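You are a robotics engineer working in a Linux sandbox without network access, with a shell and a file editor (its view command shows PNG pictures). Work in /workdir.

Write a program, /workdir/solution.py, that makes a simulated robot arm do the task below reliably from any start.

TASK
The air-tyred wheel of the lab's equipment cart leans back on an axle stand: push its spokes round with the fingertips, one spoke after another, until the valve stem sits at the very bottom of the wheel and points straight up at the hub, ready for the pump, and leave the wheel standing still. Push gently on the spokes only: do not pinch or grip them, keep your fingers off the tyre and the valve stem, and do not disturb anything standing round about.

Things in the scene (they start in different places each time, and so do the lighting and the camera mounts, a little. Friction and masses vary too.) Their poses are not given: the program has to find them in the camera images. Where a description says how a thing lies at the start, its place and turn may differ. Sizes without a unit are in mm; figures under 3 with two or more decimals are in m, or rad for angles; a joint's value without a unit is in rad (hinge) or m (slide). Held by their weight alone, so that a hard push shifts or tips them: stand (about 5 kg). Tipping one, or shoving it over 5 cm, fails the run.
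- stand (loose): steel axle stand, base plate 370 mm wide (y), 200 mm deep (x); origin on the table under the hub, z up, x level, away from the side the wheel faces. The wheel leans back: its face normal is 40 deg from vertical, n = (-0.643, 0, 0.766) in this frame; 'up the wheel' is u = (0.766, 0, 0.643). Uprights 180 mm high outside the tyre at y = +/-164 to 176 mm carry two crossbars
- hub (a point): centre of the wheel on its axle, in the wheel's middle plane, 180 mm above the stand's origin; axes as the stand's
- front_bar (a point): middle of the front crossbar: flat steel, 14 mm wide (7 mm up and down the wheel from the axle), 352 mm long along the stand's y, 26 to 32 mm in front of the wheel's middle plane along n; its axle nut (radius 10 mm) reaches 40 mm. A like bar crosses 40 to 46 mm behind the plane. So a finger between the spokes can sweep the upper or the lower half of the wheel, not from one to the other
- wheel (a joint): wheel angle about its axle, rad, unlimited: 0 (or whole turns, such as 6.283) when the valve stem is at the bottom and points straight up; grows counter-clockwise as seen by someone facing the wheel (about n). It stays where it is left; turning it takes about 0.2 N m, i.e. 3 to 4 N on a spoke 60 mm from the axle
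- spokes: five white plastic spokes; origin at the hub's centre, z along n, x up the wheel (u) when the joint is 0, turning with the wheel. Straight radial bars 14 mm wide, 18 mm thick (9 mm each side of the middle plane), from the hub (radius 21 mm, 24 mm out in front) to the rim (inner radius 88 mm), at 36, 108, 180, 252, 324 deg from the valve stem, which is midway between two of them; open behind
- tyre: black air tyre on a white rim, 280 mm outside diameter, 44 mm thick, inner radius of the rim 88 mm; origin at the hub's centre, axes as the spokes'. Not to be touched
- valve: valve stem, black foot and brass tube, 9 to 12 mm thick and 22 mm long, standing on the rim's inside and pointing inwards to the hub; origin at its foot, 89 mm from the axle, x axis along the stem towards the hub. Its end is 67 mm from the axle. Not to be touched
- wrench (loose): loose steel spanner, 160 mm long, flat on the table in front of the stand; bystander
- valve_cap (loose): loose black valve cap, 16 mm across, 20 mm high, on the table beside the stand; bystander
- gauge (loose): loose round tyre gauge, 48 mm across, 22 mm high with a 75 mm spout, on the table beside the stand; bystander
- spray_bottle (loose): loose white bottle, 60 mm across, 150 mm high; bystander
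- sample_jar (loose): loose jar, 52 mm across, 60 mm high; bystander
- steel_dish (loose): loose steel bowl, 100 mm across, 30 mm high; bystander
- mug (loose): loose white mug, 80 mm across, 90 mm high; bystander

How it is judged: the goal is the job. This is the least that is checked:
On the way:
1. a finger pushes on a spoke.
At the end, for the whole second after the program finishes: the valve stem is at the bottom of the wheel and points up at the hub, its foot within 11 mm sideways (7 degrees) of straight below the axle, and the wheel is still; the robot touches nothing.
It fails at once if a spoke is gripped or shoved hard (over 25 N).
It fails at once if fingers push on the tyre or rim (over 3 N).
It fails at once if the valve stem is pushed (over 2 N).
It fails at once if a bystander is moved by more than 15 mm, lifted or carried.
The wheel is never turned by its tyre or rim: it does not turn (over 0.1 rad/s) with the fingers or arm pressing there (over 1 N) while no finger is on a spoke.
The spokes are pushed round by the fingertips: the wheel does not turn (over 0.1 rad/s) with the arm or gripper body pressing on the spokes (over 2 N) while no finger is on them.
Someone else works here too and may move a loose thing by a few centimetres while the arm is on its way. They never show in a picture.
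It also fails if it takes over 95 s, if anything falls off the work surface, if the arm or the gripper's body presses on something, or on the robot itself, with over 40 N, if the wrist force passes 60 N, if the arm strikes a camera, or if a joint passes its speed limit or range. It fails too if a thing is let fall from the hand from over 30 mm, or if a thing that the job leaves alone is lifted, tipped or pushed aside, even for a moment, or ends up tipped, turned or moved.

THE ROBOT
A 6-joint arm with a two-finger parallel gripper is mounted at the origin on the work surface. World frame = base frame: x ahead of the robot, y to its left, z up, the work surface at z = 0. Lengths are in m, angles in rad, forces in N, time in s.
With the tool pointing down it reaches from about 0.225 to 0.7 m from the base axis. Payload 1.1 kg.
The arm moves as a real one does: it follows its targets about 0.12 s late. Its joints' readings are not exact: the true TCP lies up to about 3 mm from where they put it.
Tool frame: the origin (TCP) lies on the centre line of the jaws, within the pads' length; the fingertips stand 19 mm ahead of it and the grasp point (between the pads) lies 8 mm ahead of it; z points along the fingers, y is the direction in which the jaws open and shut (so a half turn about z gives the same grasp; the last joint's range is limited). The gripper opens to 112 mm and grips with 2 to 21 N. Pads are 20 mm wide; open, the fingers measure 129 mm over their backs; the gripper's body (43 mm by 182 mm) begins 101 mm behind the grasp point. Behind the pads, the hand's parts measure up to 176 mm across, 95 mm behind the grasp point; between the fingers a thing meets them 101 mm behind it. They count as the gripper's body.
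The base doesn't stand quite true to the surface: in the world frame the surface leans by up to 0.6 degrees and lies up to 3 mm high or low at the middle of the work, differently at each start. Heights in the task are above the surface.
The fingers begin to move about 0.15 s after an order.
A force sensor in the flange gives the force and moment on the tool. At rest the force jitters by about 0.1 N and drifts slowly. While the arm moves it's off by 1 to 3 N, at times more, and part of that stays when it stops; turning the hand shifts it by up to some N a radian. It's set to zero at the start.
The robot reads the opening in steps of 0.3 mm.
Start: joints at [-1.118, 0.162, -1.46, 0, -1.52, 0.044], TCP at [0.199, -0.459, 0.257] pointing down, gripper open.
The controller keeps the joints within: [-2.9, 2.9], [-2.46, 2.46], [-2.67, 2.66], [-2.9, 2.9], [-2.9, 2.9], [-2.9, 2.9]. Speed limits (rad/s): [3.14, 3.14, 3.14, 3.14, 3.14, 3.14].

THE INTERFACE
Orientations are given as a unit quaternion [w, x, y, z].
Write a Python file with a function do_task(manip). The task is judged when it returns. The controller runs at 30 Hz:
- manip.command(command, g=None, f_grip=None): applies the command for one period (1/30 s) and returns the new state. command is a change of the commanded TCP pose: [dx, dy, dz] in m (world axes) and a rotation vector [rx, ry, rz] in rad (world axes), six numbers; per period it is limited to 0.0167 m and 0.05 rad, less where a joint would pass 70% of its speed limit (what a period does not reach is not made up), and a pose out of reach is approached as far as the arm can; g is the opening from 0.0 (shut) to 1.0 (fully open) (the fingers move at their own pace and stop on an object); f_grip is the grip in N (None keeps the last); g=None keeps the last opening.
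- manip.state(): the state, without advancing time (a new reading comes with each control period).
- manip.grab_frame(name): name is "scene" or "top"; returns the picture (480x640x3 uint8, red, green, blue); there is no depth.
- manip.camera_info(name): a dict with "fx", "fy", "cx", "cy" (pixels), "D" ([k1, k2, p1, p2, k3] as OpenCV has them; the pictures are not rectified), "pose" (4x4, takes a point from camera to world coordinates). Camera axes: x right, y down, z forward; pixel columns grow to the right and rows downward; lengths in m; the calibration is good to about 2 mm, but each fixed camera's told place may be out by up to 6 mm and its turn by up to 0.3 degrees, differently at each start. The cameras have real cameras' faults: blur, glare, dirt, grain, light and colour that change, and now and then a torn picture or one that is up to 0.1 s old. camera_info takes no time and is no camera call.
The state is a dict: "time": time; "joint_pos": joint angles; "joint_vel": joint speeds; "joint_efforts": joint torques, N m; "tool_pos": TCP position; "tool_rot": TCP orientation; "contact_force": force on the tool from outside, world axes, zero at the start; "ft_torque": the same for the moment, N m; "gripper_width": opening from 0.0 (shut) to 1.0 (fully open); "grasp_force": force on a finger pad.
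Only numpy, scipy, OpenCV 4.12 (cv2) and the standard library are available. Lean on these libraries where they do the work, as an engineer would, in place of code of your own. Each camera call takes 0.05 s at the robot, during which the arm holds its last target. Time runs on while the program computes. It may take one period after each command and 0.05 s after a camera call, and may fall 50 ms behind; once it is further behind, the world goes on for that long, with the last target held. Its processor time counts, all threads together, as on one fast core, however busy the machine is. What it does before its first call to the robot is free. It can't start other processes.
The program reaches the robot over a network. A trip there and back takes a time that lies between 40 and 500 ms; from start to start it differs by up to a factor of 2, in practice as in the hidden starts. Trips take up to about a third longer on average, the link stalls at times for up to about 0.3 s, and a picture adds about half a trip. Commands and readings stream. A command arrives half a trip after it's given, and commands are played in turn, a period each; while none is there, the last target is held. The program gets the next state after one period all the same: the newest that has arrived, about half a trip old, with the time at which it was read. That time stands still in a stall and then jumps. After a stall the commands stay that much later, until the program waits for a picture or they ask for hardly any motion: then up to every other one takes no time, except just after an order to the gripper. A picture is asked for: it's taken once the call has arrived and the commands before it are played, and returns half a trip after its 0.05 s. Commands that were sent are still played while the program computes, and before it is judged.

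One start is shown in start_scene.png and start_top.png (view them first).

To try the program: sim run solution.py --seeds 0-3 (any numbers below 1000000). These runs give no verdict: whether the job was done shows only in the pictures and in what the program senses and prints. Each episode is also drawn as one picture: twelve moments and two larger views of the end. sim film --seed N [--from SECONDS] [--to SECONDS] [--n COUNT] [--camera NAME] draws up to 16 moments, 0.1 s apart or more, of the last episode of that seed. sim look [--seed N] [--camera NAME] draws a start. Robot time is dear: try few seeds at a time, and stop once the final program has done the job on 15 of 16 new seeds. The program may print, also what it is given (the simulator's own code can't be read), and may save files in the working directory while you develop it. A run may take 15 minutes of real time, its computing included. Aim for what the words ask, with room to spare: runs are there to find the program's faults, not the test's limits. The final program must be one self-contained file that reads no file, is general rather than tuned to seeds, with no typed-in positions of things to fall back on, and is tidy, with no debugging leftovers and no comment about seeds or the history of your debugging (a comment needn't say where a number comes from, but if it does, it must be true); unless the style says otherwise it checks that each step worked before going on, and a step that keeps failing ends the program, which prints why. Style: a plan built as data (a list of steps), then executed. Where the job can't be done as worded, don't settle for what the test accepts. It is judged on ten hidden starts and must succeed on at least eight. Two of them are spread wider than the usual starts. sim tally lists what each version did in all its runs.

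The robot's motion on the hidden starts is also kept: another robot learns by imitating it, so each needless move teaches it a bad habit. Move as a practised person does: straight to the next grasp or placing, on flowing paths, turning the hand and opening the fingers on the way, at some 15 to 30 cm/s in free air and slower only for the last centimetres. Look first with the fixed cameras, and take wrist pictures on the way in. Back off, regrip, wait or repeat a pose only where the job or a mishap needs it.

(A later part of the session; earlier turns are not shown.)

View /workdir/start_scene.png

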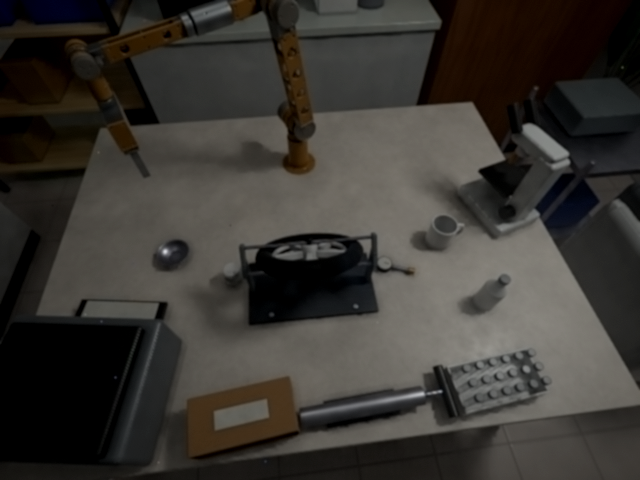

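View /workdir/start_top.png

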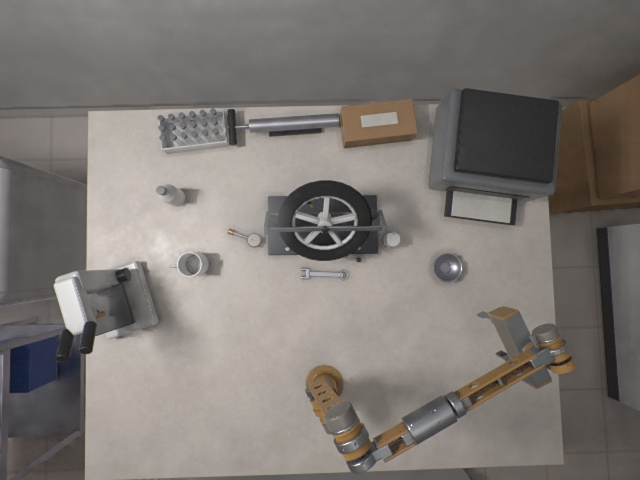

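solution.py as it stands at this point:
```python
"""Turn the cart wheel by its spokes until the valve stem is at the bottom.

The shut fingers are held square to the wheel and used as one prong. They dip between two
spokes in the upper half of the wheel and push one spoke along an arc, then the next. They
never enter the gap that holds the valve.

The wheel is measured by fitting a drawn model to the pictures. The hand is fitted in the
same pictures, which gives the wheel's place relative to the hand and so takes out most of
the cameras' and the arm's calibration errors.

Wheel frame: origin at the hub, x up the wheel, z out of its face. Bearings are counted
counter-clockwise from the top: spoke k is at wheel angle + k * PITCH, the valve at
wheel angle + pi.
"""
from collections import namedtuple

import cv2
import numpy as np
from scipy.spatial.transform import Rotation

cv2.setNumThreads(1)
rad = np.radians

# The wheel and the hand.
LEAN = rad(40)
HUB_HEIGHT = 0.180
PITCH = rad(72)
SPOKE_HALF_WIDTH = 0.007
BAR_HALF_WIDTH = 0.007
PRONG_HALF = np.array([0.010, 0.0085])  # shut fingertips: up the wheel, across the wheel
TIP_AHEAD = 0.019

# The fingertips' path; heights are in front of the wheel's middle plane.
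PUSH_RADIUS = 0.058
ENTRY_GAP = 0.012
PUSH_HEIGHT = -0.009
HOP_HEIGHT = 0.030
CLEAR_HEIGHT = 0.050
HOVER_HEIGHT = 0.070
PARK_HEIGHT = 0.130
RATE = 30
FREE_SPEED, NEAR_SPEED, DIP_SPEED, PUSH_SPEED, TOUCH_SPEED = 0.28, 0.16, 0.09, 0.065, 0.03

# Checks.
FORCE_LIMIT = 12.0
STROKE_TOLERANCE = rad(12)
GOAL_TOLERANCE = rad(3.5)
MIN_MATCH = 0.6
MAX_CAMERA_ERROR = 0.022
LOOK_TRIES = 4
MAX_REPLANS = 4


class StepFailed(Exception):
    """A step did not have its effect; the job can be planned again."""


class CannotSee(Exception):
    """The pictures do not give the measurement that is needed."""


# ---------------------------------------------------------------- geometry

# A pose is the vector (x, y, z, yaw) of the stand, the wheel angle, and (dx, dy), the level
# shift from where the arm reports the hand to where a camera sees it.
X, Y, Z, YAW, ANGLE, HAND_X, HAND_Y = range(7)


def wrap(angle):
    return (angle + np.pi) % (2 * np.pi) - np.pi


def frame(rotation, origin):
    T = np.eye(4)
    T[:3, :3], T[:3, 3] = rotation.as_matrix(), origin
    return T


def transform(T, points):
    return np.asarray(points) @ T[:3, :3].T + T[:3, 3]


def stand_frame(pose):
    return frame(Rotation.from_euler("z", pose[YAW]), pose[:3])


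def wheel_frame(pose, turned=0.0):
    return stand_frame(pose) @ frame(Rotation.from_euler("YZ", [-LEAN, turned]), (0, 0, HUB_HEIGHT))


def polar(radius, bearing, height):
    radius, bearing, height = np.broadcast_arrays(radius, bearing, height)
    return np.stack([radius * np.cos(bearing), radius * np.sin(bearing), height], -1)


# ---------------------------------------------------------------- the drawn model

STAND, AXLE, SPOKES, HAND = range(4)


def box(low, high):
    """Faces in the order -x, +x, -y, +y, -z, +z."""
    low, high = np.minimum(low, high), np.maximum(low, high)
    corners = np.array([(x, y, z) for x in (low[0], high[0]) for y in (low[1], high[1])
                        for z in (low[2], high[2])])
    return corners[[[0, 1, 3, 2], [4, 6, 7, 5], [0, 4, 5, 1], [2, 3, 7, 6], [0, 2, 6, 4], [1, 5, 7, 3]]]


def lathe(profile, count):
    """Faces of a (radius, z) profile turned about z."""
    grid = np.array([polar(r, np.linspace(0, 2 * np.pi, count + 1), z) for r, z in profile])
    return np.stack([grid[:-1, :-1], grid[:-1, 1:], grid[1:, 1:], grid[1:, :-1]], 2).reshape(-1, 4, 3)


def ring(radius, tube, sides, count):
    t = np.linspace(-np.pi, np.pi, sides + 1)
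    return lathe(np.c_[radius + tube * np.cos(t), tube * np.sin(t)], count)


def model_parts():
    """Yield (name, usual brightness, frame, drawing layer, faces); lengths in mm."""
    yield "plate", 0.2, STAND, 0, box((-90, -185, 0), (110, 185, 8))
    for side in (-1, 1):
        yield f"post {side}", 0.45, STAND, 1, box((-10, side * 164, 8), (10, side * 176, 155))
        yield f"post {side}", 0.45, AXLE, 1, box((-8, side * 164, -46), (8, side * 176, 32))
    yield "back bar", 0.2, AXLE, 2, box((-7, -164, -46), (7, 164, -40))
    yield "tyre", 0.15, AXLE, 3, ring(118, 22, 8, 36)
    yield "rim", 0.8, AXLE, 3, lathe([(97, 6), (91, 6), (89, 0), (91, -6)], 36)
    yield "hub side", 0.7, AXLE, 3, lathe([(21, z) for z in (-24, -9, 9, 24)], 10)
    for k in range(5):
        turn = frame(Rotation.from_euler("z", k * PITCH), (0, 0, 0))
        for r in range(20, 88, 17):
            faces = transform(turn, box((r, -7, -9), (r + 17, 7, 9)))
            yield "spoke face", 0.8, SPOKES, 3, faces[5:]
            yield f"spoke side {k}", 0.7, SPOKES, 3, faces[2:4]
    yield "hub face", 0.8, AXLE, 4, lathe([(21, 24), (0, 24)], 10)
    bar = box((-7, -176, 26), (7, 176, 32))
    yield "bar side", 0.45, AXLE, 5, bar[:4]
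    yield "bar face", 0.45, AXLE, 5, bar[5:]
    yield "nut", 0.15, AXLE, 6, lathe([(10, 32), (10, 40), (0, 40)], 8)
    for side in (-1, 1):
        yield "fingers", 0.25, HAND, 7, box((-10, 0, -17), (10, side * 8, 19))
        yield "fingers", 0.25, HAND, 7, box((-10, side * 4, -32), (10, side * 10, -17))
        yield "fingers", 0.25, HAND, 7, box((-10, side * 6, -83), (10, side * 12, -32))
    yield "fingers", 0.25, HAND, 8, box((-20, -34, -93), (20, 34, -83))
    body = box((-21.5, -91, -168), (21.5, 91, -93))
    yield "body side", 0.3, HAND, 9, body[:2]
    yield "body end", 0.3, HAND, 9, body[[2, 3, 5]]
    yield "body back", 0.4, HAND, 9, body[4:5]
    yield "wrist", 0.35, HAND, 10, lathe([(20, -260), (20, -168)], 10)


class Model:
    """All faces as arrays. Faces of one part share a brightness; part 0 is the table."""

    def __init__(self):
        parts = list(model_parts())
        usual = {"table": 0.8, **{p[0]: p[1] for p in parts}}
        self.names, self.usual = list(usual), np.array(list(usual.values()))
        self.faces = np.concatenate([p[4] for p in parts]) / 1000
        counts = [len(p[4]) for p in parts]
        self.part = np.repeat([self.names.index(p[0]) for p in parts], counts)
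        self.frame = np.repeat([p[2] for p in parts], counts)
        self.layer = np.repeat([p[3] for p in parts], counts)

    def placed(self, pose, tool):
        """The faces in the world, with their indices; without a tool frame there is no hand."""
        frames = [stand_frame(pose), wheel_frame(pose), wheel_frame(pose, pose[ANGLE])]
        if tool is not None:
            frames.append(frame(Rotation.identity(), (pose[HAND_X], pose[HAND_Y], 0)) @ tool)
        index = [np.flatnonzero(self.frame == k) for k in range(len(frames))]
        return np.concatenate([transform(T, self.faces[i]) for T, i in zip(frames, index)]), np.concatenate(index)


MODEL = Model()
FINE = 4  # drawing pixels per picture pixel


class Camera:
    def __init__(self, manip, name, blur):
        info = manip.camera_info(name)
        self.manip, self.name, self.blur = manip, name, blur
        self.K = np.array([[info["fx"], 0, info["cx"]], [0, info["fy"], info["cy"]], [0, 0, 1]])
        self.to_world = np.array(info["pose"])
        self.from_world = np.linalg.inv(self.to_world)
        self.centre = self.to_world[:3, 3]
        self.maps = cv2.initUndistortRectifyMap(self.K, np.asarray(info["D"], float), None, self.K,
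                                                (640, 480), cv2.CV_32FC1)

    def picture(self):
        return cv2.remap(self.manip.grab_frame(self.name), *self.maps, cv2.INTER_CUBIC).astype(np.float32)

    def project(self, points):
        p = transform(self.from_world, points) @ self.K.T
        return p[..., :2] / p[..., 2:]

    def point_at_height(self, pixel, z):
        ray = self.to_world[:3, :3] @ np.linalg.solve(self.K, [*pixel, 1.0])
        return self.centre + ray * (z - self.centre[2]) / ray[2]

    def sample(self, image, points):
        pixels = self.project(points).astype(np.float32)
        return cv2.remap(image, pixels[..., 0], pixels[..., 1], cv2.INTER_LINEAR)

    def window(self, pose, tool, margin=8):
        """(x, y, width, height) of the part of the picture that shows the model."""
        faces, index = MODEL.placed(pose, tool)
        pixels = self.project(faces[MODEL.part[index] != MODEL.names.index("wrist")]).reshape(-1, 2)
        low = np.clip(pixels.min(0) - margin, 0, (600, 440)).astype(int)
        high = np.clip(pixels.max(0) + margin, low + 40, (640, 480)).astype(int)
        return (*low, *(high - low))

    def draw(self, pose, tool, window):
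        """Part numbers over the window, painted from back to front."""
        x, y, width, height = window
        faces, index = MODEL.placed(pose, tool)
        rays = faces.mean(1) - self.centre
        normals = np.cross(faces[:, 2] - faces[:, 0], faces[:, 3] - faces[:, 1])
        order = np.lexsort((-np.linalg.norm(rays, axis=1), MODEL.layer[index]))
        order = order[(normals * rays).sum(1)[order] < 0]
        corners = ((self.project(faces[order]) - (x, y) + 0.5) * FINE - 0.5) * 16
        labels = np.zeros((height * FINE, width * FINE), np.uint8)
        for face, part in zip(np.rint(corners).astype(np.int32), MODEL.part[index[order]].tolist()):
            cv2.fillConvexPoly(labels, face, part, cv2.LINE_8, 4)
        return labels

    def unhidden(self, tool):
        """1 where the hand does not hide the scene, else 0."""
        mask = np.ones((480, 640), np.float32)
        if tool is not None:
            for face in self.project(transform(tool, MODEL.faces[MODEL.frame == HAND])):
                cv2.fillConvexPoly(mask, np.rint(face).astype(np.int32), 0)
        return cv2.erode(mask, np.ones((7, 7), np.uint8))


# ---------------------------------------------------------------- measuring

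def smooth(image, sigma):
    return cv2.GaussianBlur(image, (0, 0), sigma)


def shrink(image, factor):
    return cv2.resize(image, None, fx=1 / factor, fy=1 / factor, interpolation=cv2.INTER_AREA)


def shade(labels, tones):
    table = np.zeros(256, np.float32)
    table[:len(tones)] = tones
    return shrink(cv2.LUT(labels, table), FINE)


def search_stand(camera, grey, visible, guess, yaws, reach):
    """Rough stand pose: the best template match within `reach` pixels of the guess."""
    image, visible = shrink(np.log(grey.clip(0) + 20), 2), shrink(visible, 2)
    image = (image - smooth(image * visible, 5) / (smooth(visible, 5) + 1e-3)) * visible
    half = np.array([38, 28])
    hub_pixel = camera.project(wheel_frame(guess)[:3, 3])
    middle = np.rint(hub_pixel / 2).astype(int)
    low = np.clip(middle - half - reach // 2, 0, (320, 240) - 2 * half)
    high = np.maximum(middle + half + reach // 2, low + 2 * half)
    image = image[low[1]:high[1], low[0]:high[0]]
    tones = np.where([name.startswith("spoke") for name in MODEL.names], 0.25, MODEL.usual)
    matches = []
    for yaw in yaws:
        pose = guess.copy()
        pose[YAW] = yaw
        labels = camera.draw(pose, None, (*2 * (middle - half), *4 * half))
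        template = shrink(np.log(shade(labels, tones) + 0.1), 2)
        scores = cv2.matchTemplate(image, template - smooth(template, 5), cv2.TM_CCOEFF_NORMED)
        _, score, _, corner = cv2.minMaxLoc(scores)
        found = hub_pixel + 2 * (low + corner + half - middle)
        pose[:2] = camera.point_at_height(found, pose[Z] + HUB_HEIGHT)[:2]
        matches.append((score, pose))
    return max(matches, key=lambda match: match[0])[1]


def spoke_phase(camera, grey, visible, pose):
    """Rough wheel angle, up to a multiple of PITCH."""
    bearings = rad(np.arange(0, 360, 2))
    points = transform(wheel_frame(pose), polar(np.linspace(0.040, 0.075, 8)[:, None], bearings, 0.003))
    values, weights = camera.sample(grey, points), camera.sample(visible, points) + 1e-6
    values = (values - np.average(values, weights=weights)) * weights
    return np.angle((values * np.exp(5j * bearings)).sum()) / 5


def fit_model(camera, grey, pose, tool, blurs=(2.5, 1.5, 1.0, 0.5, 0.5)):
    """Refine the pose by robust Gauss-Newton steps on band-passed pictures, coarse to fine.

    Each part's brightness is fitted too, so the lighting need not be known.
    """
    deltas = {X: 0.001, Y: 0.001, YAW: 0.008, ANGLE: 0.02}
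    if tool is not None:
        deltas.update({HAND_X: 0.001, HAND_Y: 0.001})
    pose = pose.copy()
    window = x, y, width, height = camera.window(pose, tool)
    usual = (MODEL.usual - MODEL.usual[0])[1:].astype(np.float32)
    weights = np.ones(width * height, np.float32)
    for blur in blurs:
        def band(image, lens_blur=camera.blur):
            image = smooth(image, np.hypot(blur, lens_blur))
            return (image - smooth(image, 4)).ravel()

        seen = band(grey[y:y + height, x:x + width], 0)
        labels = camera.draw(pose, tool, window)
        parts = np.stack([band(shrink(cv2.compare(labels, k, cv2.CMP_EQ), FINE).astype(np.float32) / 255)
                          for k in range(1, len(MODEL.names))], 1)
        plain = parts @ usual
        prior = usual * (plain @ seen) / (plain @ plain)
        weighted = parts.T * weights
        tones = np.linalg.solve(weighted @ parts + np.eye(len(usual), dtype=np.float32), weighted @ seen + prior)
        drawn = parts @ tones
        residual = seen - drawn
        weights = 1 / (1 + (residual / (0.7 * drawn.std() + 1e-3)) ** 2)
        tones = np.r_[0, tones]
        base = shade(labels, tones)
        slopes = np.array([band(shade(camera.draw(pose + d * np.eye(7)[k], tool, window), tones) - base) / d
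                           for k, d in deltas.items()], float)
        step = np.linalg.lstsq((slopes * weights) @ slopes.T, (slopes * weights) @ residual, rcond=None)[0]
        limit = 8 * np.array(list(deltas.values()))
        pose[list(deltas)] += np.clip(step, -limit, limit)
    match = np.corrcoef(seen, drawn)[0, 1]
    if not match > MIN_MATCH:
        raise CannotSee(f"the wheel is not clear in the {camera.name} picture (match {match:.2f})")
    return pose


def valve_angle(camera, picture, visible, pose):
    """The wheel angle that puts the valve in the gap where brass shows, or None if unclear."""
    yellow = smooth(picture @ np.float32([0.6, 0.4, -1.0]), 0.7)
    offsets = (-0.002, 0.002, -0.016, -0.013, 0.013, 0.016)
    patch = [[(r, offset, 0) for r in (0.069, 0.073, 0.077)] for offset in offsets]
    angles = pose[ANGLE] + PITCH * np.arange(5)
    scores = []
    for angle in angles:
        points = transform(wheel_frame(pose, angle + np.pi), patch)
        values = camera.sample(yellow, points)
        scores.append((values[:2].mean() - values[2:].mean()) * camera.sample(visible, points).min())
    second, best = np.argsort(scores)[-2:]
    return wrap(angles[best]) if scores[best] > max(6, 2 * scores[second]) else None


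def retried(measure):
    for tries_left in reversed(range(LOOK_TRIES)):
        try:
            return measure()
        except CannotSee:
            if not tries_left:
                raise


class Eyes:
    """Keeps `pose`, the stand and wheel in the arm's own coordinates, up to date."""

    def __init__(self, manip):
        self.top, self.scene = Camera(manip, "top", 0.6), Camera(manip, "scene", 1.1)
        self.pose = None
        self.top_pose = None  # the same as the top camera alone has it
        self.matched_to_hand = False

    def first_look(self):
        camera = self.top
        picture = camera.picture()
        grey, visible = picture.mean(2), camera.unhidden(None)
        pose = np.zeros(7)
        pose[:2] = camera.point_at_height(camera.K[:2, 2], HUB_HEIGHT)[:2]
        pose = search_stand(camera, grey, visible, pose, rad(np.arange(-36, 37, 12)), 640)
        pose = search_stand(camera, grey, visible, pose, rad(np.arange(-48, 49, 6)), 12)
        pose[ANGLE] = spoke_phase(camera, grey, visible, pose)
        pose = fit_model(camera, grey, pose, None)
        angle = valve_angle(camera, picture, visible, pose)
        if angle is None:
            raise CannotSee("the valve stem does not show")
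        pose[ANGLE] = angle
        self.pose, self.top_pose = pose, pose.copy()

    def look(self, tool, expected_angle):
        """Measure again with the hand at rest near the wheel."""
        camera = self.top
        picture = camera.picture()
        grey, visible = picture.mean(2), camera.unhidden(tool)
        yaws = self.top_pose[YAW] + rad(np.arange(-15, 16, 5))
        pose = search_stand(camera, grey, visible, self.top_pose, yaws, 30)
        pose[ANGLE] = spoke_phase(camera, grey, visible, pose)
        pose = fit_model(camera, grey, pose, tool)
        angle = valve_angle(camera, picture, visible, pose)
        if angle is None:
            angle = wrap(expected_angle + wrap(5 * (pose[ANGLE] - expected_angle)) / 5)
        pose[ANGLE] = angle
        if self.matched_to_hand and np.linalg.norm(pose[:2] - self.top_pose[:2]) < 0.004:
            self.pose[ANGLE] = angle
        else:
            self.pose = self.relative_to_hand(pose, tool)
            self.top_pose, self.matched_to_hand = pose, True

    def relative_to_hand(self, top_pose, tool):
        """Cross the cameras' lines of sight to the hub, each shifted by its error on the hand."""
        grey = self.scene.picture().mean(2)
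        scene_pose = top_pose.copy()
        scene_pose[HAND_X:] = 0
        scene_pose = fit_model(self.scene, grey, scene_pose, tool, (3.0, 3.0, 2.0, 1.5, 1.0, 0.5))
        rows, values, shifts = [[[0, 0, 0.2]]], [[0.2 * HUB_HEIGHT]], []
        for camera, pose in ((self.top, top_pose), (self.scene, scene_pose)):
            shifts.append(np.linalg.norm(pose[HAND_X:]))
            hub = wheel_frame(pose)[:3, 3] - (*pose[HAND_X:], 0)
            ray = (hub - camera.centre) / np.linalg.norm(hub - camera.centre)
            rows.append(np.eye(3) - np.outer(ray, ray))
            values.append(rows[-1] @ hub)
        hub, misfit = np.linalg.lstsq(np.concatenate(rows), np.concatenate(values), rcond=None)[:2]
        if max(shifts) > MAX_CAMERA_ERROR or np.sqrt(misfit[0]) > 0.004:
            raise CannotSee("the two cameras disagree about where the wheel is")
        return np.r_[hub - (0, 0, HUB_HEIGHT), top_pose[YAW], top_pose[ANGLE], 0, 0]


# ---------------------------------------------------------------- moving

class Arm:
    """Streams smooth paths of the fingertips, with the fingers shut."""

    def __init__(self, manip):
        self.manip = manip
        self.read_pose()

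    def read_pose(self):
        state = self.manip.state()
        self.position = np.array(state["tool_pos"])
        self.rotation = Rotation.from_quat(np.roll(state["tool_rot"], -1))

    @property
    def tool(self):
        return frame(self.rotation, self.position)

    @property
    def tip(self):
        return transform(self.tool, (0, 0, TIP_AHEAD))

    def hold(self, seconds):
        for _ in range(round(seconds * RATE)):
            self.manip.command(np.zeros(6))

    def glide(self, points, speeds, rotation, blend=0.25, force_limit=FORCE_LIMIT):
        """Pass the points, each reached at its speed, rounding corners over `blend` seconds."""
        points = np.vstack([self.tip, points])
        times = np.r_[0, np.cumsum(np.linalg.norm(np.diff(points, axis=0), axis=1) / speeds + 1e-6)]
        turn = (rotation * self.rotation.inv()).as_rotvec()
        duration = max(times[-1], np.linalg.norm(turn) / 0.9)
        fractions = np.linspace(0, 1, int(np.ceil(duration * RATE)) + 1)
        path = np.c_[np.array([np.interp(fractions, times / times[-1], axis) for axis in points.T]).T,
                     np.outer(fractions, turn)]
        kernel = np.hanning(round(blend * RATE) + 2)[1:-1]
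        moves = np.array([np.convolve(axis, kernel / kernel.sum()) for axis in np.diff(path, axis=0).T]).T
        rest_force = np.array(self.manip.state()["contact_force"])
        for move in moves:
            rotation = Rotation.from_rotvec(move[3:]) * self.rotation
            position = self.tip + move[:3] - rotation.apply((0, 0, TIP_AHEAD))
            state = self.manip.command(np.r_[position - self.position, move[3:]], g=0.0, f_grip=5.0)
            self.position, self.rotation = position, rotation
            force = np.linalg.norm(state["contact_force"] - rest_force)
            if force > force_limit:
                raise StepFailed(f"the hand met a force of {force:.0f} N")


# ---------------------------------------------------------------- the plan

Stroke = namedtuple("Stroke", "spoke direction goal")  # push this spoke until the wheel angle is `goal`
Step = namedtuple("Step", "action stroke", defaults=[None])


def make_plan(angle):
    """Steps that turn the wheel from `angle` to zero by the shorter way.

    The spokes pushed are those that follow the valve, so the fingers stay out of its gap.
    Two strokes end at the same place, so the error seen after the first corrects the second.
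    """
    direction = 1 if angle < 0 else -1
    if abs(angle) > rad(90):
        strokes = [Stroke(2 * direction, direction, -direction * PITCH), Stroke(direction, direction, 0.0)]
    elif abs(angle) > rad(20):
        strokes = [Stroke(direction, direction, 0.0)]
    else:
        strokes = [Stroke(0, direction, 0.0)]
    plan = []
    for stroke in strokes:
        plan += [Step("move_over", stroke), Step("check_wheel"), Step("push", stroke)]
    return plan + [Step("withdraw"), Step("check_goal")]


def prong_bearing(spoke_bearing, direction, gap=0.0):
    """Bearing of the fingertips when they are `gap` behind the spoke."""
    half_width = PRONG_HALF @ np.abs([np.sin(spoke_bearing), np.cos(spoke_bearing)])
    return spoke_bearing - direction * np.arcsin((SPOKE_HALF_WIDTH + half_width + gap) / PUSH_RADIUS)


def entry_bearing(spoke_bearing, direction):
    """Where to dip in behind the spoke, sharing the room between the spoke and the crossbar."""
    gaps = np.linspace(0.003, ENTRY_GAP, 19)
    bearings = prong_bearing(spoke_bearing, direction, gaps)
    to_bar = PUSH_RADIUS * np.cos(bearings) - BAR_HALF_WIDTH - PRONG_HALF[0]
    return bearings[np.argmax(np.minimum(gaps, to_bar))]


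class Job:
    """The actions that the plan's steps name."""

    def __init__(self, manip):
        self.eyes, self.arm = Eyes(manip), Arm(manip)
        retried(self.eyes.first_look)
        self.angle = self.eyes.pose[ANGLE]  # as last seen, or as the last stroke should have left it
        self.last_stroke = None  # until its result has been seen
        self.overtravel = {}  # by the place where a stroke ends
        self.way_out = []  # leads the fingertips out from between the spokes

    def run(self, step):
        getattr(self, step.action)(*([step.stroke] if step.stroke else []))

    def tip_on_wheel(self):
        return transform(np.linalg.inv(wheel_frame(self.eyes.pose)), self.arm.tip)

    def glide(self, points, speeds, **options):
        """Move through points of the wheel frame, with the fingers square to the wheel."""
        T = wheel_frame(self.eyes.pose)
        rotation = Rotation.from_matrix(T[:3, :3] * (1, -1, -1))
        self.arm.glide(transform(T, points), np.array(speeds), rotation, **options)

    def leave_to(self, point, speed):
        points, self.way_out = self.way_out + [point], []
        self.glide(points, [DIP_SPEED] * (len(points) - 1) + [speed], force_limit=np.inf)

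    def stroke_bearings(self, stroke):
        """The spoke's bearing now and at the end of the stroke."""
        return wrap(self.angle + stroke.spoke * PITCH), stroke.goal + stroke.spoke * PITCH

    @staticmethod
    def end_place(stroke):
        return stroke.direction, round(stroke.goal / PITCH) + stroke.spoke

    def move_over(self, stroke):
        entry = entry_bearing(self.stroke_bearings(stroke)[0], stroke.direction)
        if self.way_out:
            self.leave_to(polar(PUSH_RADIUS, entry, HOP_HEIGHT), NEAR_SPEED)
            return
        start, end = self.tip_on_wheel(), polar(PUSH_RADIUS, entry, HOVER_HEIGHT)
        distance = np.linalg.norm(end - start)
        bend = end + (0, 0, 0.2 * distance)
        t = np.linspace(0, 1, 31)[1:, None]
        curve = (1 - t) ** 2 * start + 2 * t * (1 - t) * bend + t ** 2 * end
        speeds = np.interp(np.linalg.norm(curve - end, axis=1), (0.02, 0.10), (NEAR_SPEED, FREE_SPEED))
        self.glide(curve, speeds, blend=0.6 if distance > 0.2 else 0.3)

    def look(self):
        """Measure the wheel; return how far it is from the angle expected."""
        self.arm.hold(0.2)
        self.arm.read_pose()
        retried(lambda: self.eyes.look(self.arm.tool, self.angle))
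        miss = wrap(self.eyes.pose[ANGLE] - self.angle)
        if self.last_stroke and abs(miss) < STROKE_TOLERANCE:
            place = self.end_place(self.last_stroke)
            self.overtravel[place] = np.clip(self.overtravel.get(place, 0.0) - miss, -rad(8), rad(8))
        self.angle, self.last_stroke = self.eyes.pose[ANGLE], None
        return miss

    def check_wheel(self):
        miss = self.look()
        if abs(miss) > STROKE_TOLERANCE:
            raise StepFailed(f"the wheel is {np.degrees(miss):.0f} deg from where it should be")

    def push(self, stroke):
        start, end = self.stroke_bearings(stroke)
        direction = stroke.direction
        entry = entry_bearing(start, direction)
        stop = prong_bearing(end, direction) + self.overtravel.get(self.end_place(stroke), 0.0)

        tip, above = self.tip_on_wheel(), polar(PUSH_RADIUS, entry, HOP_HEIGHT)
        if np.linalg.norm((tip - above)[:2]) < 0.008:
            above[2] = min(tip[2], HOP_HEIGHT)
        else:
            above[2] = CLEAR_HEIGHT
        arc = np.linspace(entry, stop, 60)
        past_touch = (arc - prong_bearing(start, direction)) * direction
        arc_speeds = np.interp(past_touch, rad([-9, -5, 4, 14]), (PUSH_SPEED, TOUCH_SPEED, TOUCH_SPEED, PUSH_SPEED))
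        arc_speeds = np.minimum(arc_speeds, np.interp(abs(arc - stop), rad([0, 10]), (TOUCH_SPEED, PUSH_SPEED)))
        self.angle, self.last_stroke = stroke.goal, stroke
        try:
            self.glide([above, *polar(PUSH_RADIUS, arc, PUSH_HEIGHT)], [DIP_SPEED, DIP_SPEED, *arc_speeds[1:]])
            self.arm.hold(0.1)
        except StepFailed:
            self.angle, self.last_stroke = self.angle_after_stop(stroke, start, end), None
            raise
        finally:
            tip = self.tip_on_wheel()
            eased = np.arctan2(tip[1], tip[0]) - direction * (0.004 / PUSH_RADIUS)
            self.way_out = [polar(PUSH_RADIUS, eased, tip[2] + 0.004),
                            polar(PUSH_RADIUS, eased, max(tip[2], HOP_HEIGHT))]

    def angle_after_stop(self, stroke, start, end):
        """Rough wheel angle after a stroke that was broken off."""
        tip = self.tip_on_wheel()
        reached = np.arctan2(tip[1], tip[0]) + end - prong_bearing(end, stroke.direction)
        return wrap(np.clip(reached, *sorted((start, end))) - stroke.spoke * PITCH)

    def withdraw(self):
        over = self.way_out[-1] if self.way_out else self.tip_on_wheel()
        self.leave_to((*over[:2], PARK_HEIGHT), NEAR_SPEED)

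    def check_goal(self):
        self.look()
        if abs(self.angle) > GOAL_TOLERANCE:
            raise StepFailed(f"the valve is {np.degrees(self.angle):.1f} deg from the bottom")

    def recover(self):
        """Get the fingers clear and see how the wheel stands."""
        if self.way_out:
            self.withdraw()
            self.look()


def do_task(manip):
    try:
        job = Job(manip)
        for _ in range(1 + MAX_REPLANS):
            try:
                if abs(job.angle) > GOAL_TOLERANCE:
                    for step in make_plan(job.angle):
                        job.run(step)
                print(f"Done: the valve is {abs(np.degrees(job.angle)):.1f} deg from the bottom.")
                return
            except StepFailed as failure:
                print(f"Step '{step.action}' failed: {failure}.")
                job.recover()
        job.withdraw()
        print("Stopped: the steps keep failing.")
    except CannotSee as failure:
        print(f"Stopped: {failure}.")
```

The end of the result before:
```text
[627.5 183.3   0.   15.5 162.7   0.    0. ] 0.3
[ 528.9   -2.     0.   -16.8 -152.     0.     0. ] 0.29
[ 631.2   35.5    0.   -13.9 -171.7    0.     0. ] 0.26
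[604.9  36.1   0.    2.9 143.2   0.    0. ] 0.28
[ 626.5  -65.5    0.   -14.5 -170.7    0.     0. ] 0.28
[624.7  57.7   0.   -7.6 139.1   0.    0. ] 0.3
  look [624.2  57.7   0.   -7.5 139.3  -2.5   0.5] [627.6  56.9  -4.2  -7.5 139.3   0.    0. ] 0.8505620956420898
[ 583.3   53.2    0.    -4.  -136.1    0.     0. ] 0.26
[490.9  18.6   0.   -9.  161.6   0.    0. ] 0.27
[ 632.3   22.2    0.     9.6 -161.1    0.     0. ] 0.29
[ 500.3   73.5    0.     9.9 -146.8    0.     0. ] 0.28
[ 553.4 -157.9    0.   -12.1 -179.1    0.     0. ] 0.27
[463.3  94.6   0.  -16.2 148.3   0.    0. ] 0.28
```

```bash
cd /workdir; cat solution.py wrap_tail.py > dev.py; sim run dev.py --seeds 10-11
```

```text
seed 10: ran (20.7 s, 0.93 s of it while the program computed)
  peaks (forces smoothed over 0.04 s; joint_speed as a share of its limit): {'wrist_N': 6.55, 'joint_speed': 0.25}
  printed:
       fit top [ 553.4 -157.9    0.   -12.1  -35.1    0.     0. ]
    2.6 move_over dF 3.6 
       fit top [ 553.3 -157.8    0.   -12.   -35.2   -1.7   -1. ]
       fit scene [ 556.2 -153.6    0.   -12.  -180.2    2.5    1.7]
    3.7 check_wheel dF 1.3 [ 554.8 -155.8    1.7  -12.  -179.3]
    7.2 push dF 7.3 
    8.3 move_over dF 6.2 
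       fit top [ 553.5 -157.8    0.   -12.1   -1.5   -2.1   -8.2]
    8.9 check_wheel dF 1.0 [ 554.8 -155.8    1.7  -12.   -73.5]
    11.9 push dF 6.7 
    13.2 withdraw dF 6.2 
       fit top [ 553.3 -157.9    0.   -12.2  -13.4   -9.    -0.7]
    13.9 check_goal dF 1.7 [ 554.8 -155.8    1.7  -12.   -13.4]
    Step 'check_goal' failed: the valve is -13.4 deg from the bottom.
    14.6 move_over dF 1.9 
       fit top [ 553.4 -157.9    0.   -12.   -13.4   -1.1   -0.9]
    15.2 check_wheel dF 1.5 [ 554.8 -155.8    1.7  -12.   -13.4]
    17.4 push dF 6.0 
    18.7 withdraw dF 5.4 
       fit top [ 553.5 -158.     0.   -12.     2.5   -4.    -1.2]
    19.3 check_goal dF 1.8 [ 554.8 -155.8    1.7  -12.     2.5]
    Done: the valve is 2.5 deg from the bottom.
seed 11: ran (14.8 s, 0.57 s of it while the program computed)
  peaks (forces smoothed over 0.04 s; joint_speed as a share of its limit): {'wrist_N': 6.83, 'joint_speed': 0.4}
  printed:
       fit top [463.3  94.6   0.  -16.2   4.3   0.    0. ]
    3.4 move_over dF 2.3 
       fit top [463.3  94.4   0.  -16.    3.9  -7.1   0.2]
       fit scene [469.1  91.    0.  -15.9 147.5  -5.2  -3. ]
    4.5 check_wheel dF 1.3 [470.9  94.6  -4.6 -16.  147.9]
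    7.5 push dF 7.7 
    8.7 move_over dF 5.9 
       fit top [463.2  94.5   0.  -16.   -2.7  -7.8   1.6]
    9.2 check_wheel dF 2.5 [470.9  94.6  -4.6 -16.   69.3]
    11.5 push dF 9.2 
    12.9 withdraw dF 5.3 
       fit top [463.4  94.4   0.  -16.1   0.7  -9.    1.4]
    13.4 check_goal dF 1.3 [470.9  94.6  -4.6 -16.    0.7]
    Done: the valve is 0.7 deg from the bottom.
seed 10 drawn, picture: /workdir/pics/film_15_10.png
seed 11 drawn, picture: /workdir/pics/film_15_11.png
2 run
```

```bash
cd /workdir; cat > plot.py <<'E'
import pickle,sys,glob,numpy as np
np.set_printoptions(precision=1,suppress=True,linewidth=200)
for f in sorted(glob.glob('runs/*'))[-2:]:
    d=pickle.load(open(f,'rb'));L=d['log'];C=np.cumsum([c[:3] for c,_ in L],0)+d['shots'][0][2]['tool_pos']
    T=np.array([s['time'] for _,s in L]);print(f)
    for n,_,s in d['shots'][1:]:
        i=np.searchsorted(T,s['time']-1e-6)-1
        print(n,'t %.2f'%s['time'],'last cmd state t %.2f'%T[i],'read-cmd',(s['tool_pos']-C[i])*1e3,'prev',(L[i][1]['tool_pos']-C[i])*1e3,'vel',np.abs(L[i][1]['joint_vel']).max().round(3),np.abs(s['joint_vel']).max().round(3))
E
python3 plot.py
```

View /workdir/pics/film_15_10.png

```text
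runs/r_1799217653229618.pkl
top t 3.99 last cmd state t 3.60 read-cmd [-1.1 -0.6  1.8] prev [-2.   0.9  3. ] vel 0.032 0.003
scene t 4.31 last cmd state t 3.60 read-cmd [-1.2  0.1  1.7] prev [-2.   0.9  3. ] vel 0.032 0.008
top t 9.09 last cmd state t 8.88 read-cmd [-2.   1.7  1.7] prev [-2.6  1.5  2. ] vel 0.048 0.008
top t 13.37 last cmd state t 13.07 read-cmd [-1.9  0.9  1.3] prev [-1.9  1.1  0.2] vel 0.048 0.004
runs/r_1799217660694067.pkl
top t 3.13 last cmd state t 2.83 read-cmd [1.  0.1 3.6] prev [-1.5  2.2  5.6] vel 0.197 0.011
scene t 3.52 last cmd state t 2.83 read-cmd [ 0.9 -1.1  3. ] prev [-1.5  2.2  5.6] vel 0.197 0.002
top t 8.84 last cmd state t 8.53 read-cmd [-0.4 -0.9  2.4] prev [ 0.1 15.8 -0.1] vel 0.53 0.017
top t 13.73 last cmd state t 13.43 read-cmd [ 0.6 -1.   2.1] prev [ 6.8 -2.1 -7.9] vel 0.254 0.004
top t 15.11 last cmd state t 14.81 read-cmd [ 0.6 -1.8  3.6] prev [-1.3 -1.2  4.9] vel 0.083 0.005
top t 19.19 last cmd state t 18.88 read-cmd [ 0.8 -0.5  2.5] prev [2.7 0.1 0.2] vel 0.107 0.006
```

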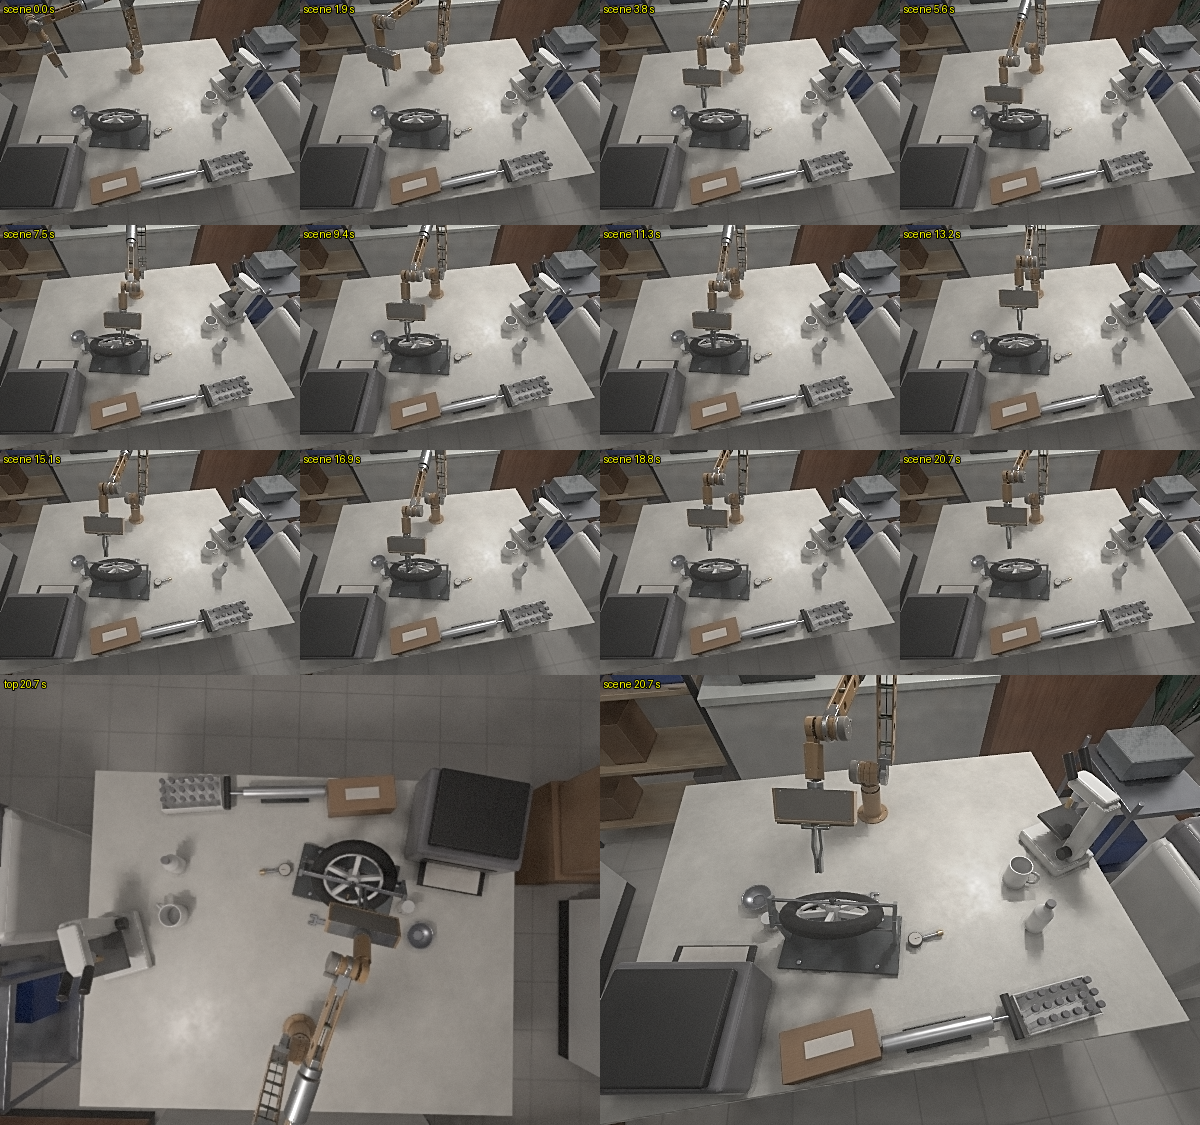

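```bash
cd /workdir; python3 - <<'E'
s=open('solution.py').read()
def rep(a,b):
    global s
    assert s.count(a)==1,a
    s=s.replace(a,b)
rep('FORCE_LIMIT = 12.0','FORCE_LIMIT = 15.0')
rep('''class CannotSee(''','''class Blocked(StepFailed):
    """The hand met more force than turning the wheel takes."""


class CannotSee(''')
rep('''def stand_frame(pose):''','''def tool_frame(state):
    return frame(Rotation.from_quat(np.roll(state["tool_rot"], -1)), state["tool_pos"])


def stand_frame(pose):''')
rep('''        self.top, self.scene = Camera''','''        self.manip = manip
        self.top, self.scene = Camera''')
rep('''    def look(self, tool, expected_angle):
        """Measure again with the hand at rest near the wheel."""
        camera = self.top
        picture = camera.picture()
''','''    def look(self, expected_angle):
        """Measure again with the hand at rest near the wheel; say whether the stand was placed anew."""
        camera = self.top
        picture = camera.picture()
        state = self.manip.state()  # readings lag, but the one that comes with a picture is as new as it
        if np.abs(state["joint_vel"]).max() > 0.08:
            raise CannotSee("the arm does not come to rest")
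        tool = tool_frame(state)
''')
rep('''            self.pose[ANGLE] = angle
        else:
            self.pose = self.relative_to_hand(pose, tool)
            self.top_pose, self.matched_to_hand = pose, True
''','''            self.pose[ANGLE] = angle
            return False
        self.pose = self.relative_to_hand(pose, tool)
        self.top_pose, self.matched_to_hand = pose, True
        return True
''')
rep('''        state = self.manip.state()
        self.position = np.array(state["tool_pos"])
        self.rotation = Rotation.from_quat(np.roll(state["tool_rot"], -1))

    @property
    def tool(self):
        return frame(self.rotation, self.position)

    @property
    def tip(self):
        return transform(self.tool, (0, 0, TIP_AHEAD))
''','''        """Count further moves from where the arm, at rest, reports itself."""
        tool = tool_frame(self.manip.state())
        self.position, self.rotation = tool[:3, 3], Rotation.from_matrix(tool[:3, :3])

    @property
    def tip(self):
        return self.position + self.rotation.apply((0, 0, TIP_AHEAD))
''')
rep('raise StepFailed(f"the hand met','raise Blocked(f"the hand met')
rep('''        except StepFailed:
            self.angle, self.last''','''        except Blocked:
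            self.angle, self.last''')
rep('''    if abs(angle) > rad(90):
        strokes = [Stroke(2 * direction, direction, -direction * PITCH), Stroke(direction, direction, 0.0)]
    elif abs(angle) > rad(20):
        strokes = [Stroke(direction, direction, 0.0)]
    else:
        strokes = [Stroke(0, direction, 0.0)]
''','''    strokes = [Stroke(direction, direction, 0.0)]
    if abs(angle) > rad(90):
        strokes.insert(0, Stroke(2 * direction, direction, -direction * PITCH))
''')
rep('''        self.arm.hold(0.2)
        self.arm.read_pose()
        retried(lambda: self.eyes.look(self.arm.tool, self.angle))
''','''        self.arm.hold(0.17)
        if retried(lambda: self.eyes.look(self.angle)):
            self.arm.read_pose()
            self.overtravel, self.last_stroke = {}, None
''')
rep('''            place = self.end_place(self.last_stroke)
            self.overtravel[place] = np.clip(self.overtravel.get(place, 0.0) - miss, -rad(8), rad(8))
''','''            direction = self.last_stroke.direction
            self.overtravel[direction] = np.clip(self.overtravel.get(direction, 0.0) - miss, -rad(8), rad(8))
''')
rep("self.overtravel.get(self.end_place(stroke), 0.0)","self.overtravel.get(direction, 0.0)")
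rep("# by the place where a stroke ends","# added to the end of a stroke, by direction")
rep('''    @staticmethod
    def end_place(stroke):
        return stroke.direction, round(stroke.goal / PITCH) + stroke.spoke

''','')
rep("self.leave_to((*over[:2], PARK_HEIGHT), NEAR_SPEED)","self.leave_to((*over[:2], max(PARK_HEIGHT, over[2] + 0.02)), NEAR_SPEED)")
rep('''
    def recover(self):
        """Get the fingers clear and see how the wheel stands."""
        if self.way_out:
            self.withdraw()
            self.look()
''','')
rep('''                job.recover()
        job.withdraw()
''','''                if isinstance(failure, Blocked):
                    job.withdraw()
                    job.look()
''')
open('solution.py','w').write(s)
E
cat solution.py wrap_tail.py > dev.py; sim run dev.py --seeds 0-4
```

```text
seed 0: ran (14.2 s, 0.58 s of it while the program computed)
  peaks (forces smoothed over 0.04 s; joint_speed as a share of its limit): {'wrist_N': 7.2, 'joint_speed': 0.29}
  printed:
       fit top [528.9  -2.    0.  -16.8  -8.    0.    0. ]
    3.0 move_over dF 5.3 
       fit top [529.1  -1.9   0.  -16.6  -8.1   2.    3.3]
       fit scene [ 516.2   -3.     0.   -16.5 -152.2  -12.7    0. ]
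    3.9 check_wheel dF 0.9 [ 527.5   -4.1   -1.9  -16.6 -152.1]
    6.9 push dF 7.7 
    8.1 move_over dF 5.9 
       fit top [529.2  -1.8   0.  -16.7   0.1   2.9   2.5]
    8.6 check_wheel dF 2.9 [527.5  -4.1  -1.9 -16.6 -71.9]
    11.0 push dF 6.8 
    12.3 withdraw dF 5.7 
       fit top [529.   -1.9   0.  -16.8  -0.7   2.4   3.2]
    12.8 check_goal dF 2.2 [527.5  -4.1  -1.9 -16.6  -0.7]
    Done: the valve is 0.7 deg from the bottom.
seed 1: ran (15.52 s, 0.72 s of it while the program computed)
  peaks (forces smoothed over 0.04 s; joint_speed as a share of its limit): {'wrist_N': 6.78, 'joint_speed': 0.27}
  printed:
       fit top [627.5 183.3   0.   15.5  18.7   0.    0. ]
    4.0 move_over dF 5.8 
       fit top [627.4 183.2   0.   15.4  18.9  -6.8   7.1]
       fit scene [635.7 174.4   0.   15.3 168.6  -0.5  -1.5]
    4.9 check_wheel dF 1.1 [634.8 176.6  -2.3  15.4 162.9]
    8.1 push dF 7.4 
    9.3 move_over dF 7.8 
       fit top [627.2 183.2   0.   15.4   3.   -6.9   7.3]
    9.8 check_wheel dF 2.0 [634.8 176.6  -2.3  15.4  75. ]
    12.3 push dF 7.3 
    13.7 withdraw dF 4.8 
       fit top [627.5 183.4   0.   15.5  -0.3  -7.    6.3]
    14.2 check_goal dF 1.8 [634.8 176.6  -2.3  15.4  -0.3]
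    Done: the valve is 0.3 deg from the bottom.
seed 2: ran (15.36 s, 0.71 s of it while the program computed)
  peaks (forces smoothed over 0.04 s; joint_speed as a share of its limit): {'wrist_N': 6.13, 'joint_speed': 0.25}
  printed:
       fit top [631.2  35.5   0.  -13.9 -27.7   0.    0. ]
    3.3 move_over dF 2.6 
       fit top [631.1  35.5   0.  -13.9 -27.7   3.4   1.8]
       fit scene [ 624.    38.5    0.   -13.6 -172.6   -2.9    3.9]
    4.4 check_wheel dF 0.9 [ 627.5   34.1    1.1  -13.9 -171.7]
    7.8 push dF 5.7 
    8.9 move_over dF 6.3 
       fit top [631.3  35.4   0.  -14.   -2.2   3.7   1.4]
    9.5 check_wheel dF 1.4 [627.5  34.1   1.1 -13.9 -74.2]
    12.1 push dF 6.4 
    13.4 withdraw dF 5.4 
       fit top [631.2  35.5   0.  -14.   -0.5   3.6   2.3]
    14.0 check_goal dF 1.3 [627.5  34.1   1.1 -13.9  -0.5]
    Done: the valve is 0.5 deg from the bottom.
seed 3: ran (15.06 s, 0.52 s of it while the program computed)
  peaks (forces smoothed over 0.04 s; joint_speed as a share of its limit): {'wrist_N': 6.22, 'joint_speed': 0.24}
  printed:
       fit top [604.9  36.1   0.    2.9  -0.8   0.    0. ]
    3.5 move_over dF 2.8 
       fit top [604.5  36.    0.    2.8  -0.4  -1.8  -2.2]
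       fit scene [606.1  38.6   0.    3.  142.9  -2.8  -0.5]
    4.6 check_wheel dF 1.4 [607.1  38.9  -3.    2.8 143.6]
    7.5 push dF 7.1 
    8.7 move_over dF 6.1 
       fit top [604.7  36.1   0.    2.9   1.7  -3.   -3.1]
    9.3 check_wheel dF 1.1 [607.1  38.9  -3.    2.8  73.7]
    11.7 push dF 7.9 
    13.1 withdraw dF 5.1 
       fit top [604.6  36.2   0.    2.9  -0.1  -1.8  -2.4]
    13.7 check_goal dF 1.5 [607.1  38.9  -3.    2.8  -0.1]
    Done: the valve is 0.1 deg from the bottom.
seed 4: ran (14.62 s, 0.53 s of it while the program computed)
  peaks (forces smoothed over 0.04 s; joint_speed as a share of its limit): {'wrist_N': 6.69, 'joint_speed': 0.21}
  printed:
       fit top [626.5 -65.5   0.  -14.5 -26.7   0.    0. ]
    3.0 move_over dF 2.6 
       fit top [626.5 -65.4   0.  -14.5 -26.4  -7.1   2.4]
       fit scene [ 625.9  -64.5    0.   -14.  -171.4   -9.3   -0.7]
    3.9 check_wheel dF 1.5 [ 634.1  -65.9   -1.9  -14.5 -170.4]
    7.3 push dF 7.4 
    8.5 move_over dF 6.6 
       fit top [626.  -65.3   0.  -14.7  -0.1  -6.7   1.8]
    9.0 check_wheel dF 1.6 [634.1 -65.9  -1.9 -14.5 -72.1]
    11.4 push dF 8.1 
    12.7 withdraw dF 4.4 
       fit top [626.7 -65.5   0.  -14.6   0.4  -6.4   2.4]
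    13.3 check_goal dF 1.4 [634.1 -65.9  -1.9 -14.5   0.4]
    Done: the valve is 0.4 deg from the bottom.
seed 0 drawn, picture: /workdir/pics/film_20_0.png
seed 1 drawn, picture: /workdir/pics/film_20_1.png
seed 2 drawn, picture: /workdir/pics/film_20_2.png
seed 3 drawn, picture: /workdir/pics/film_20_3.png
seed 4 drawn, picture: /workdir/pics/film_20_4.png
5 run
```

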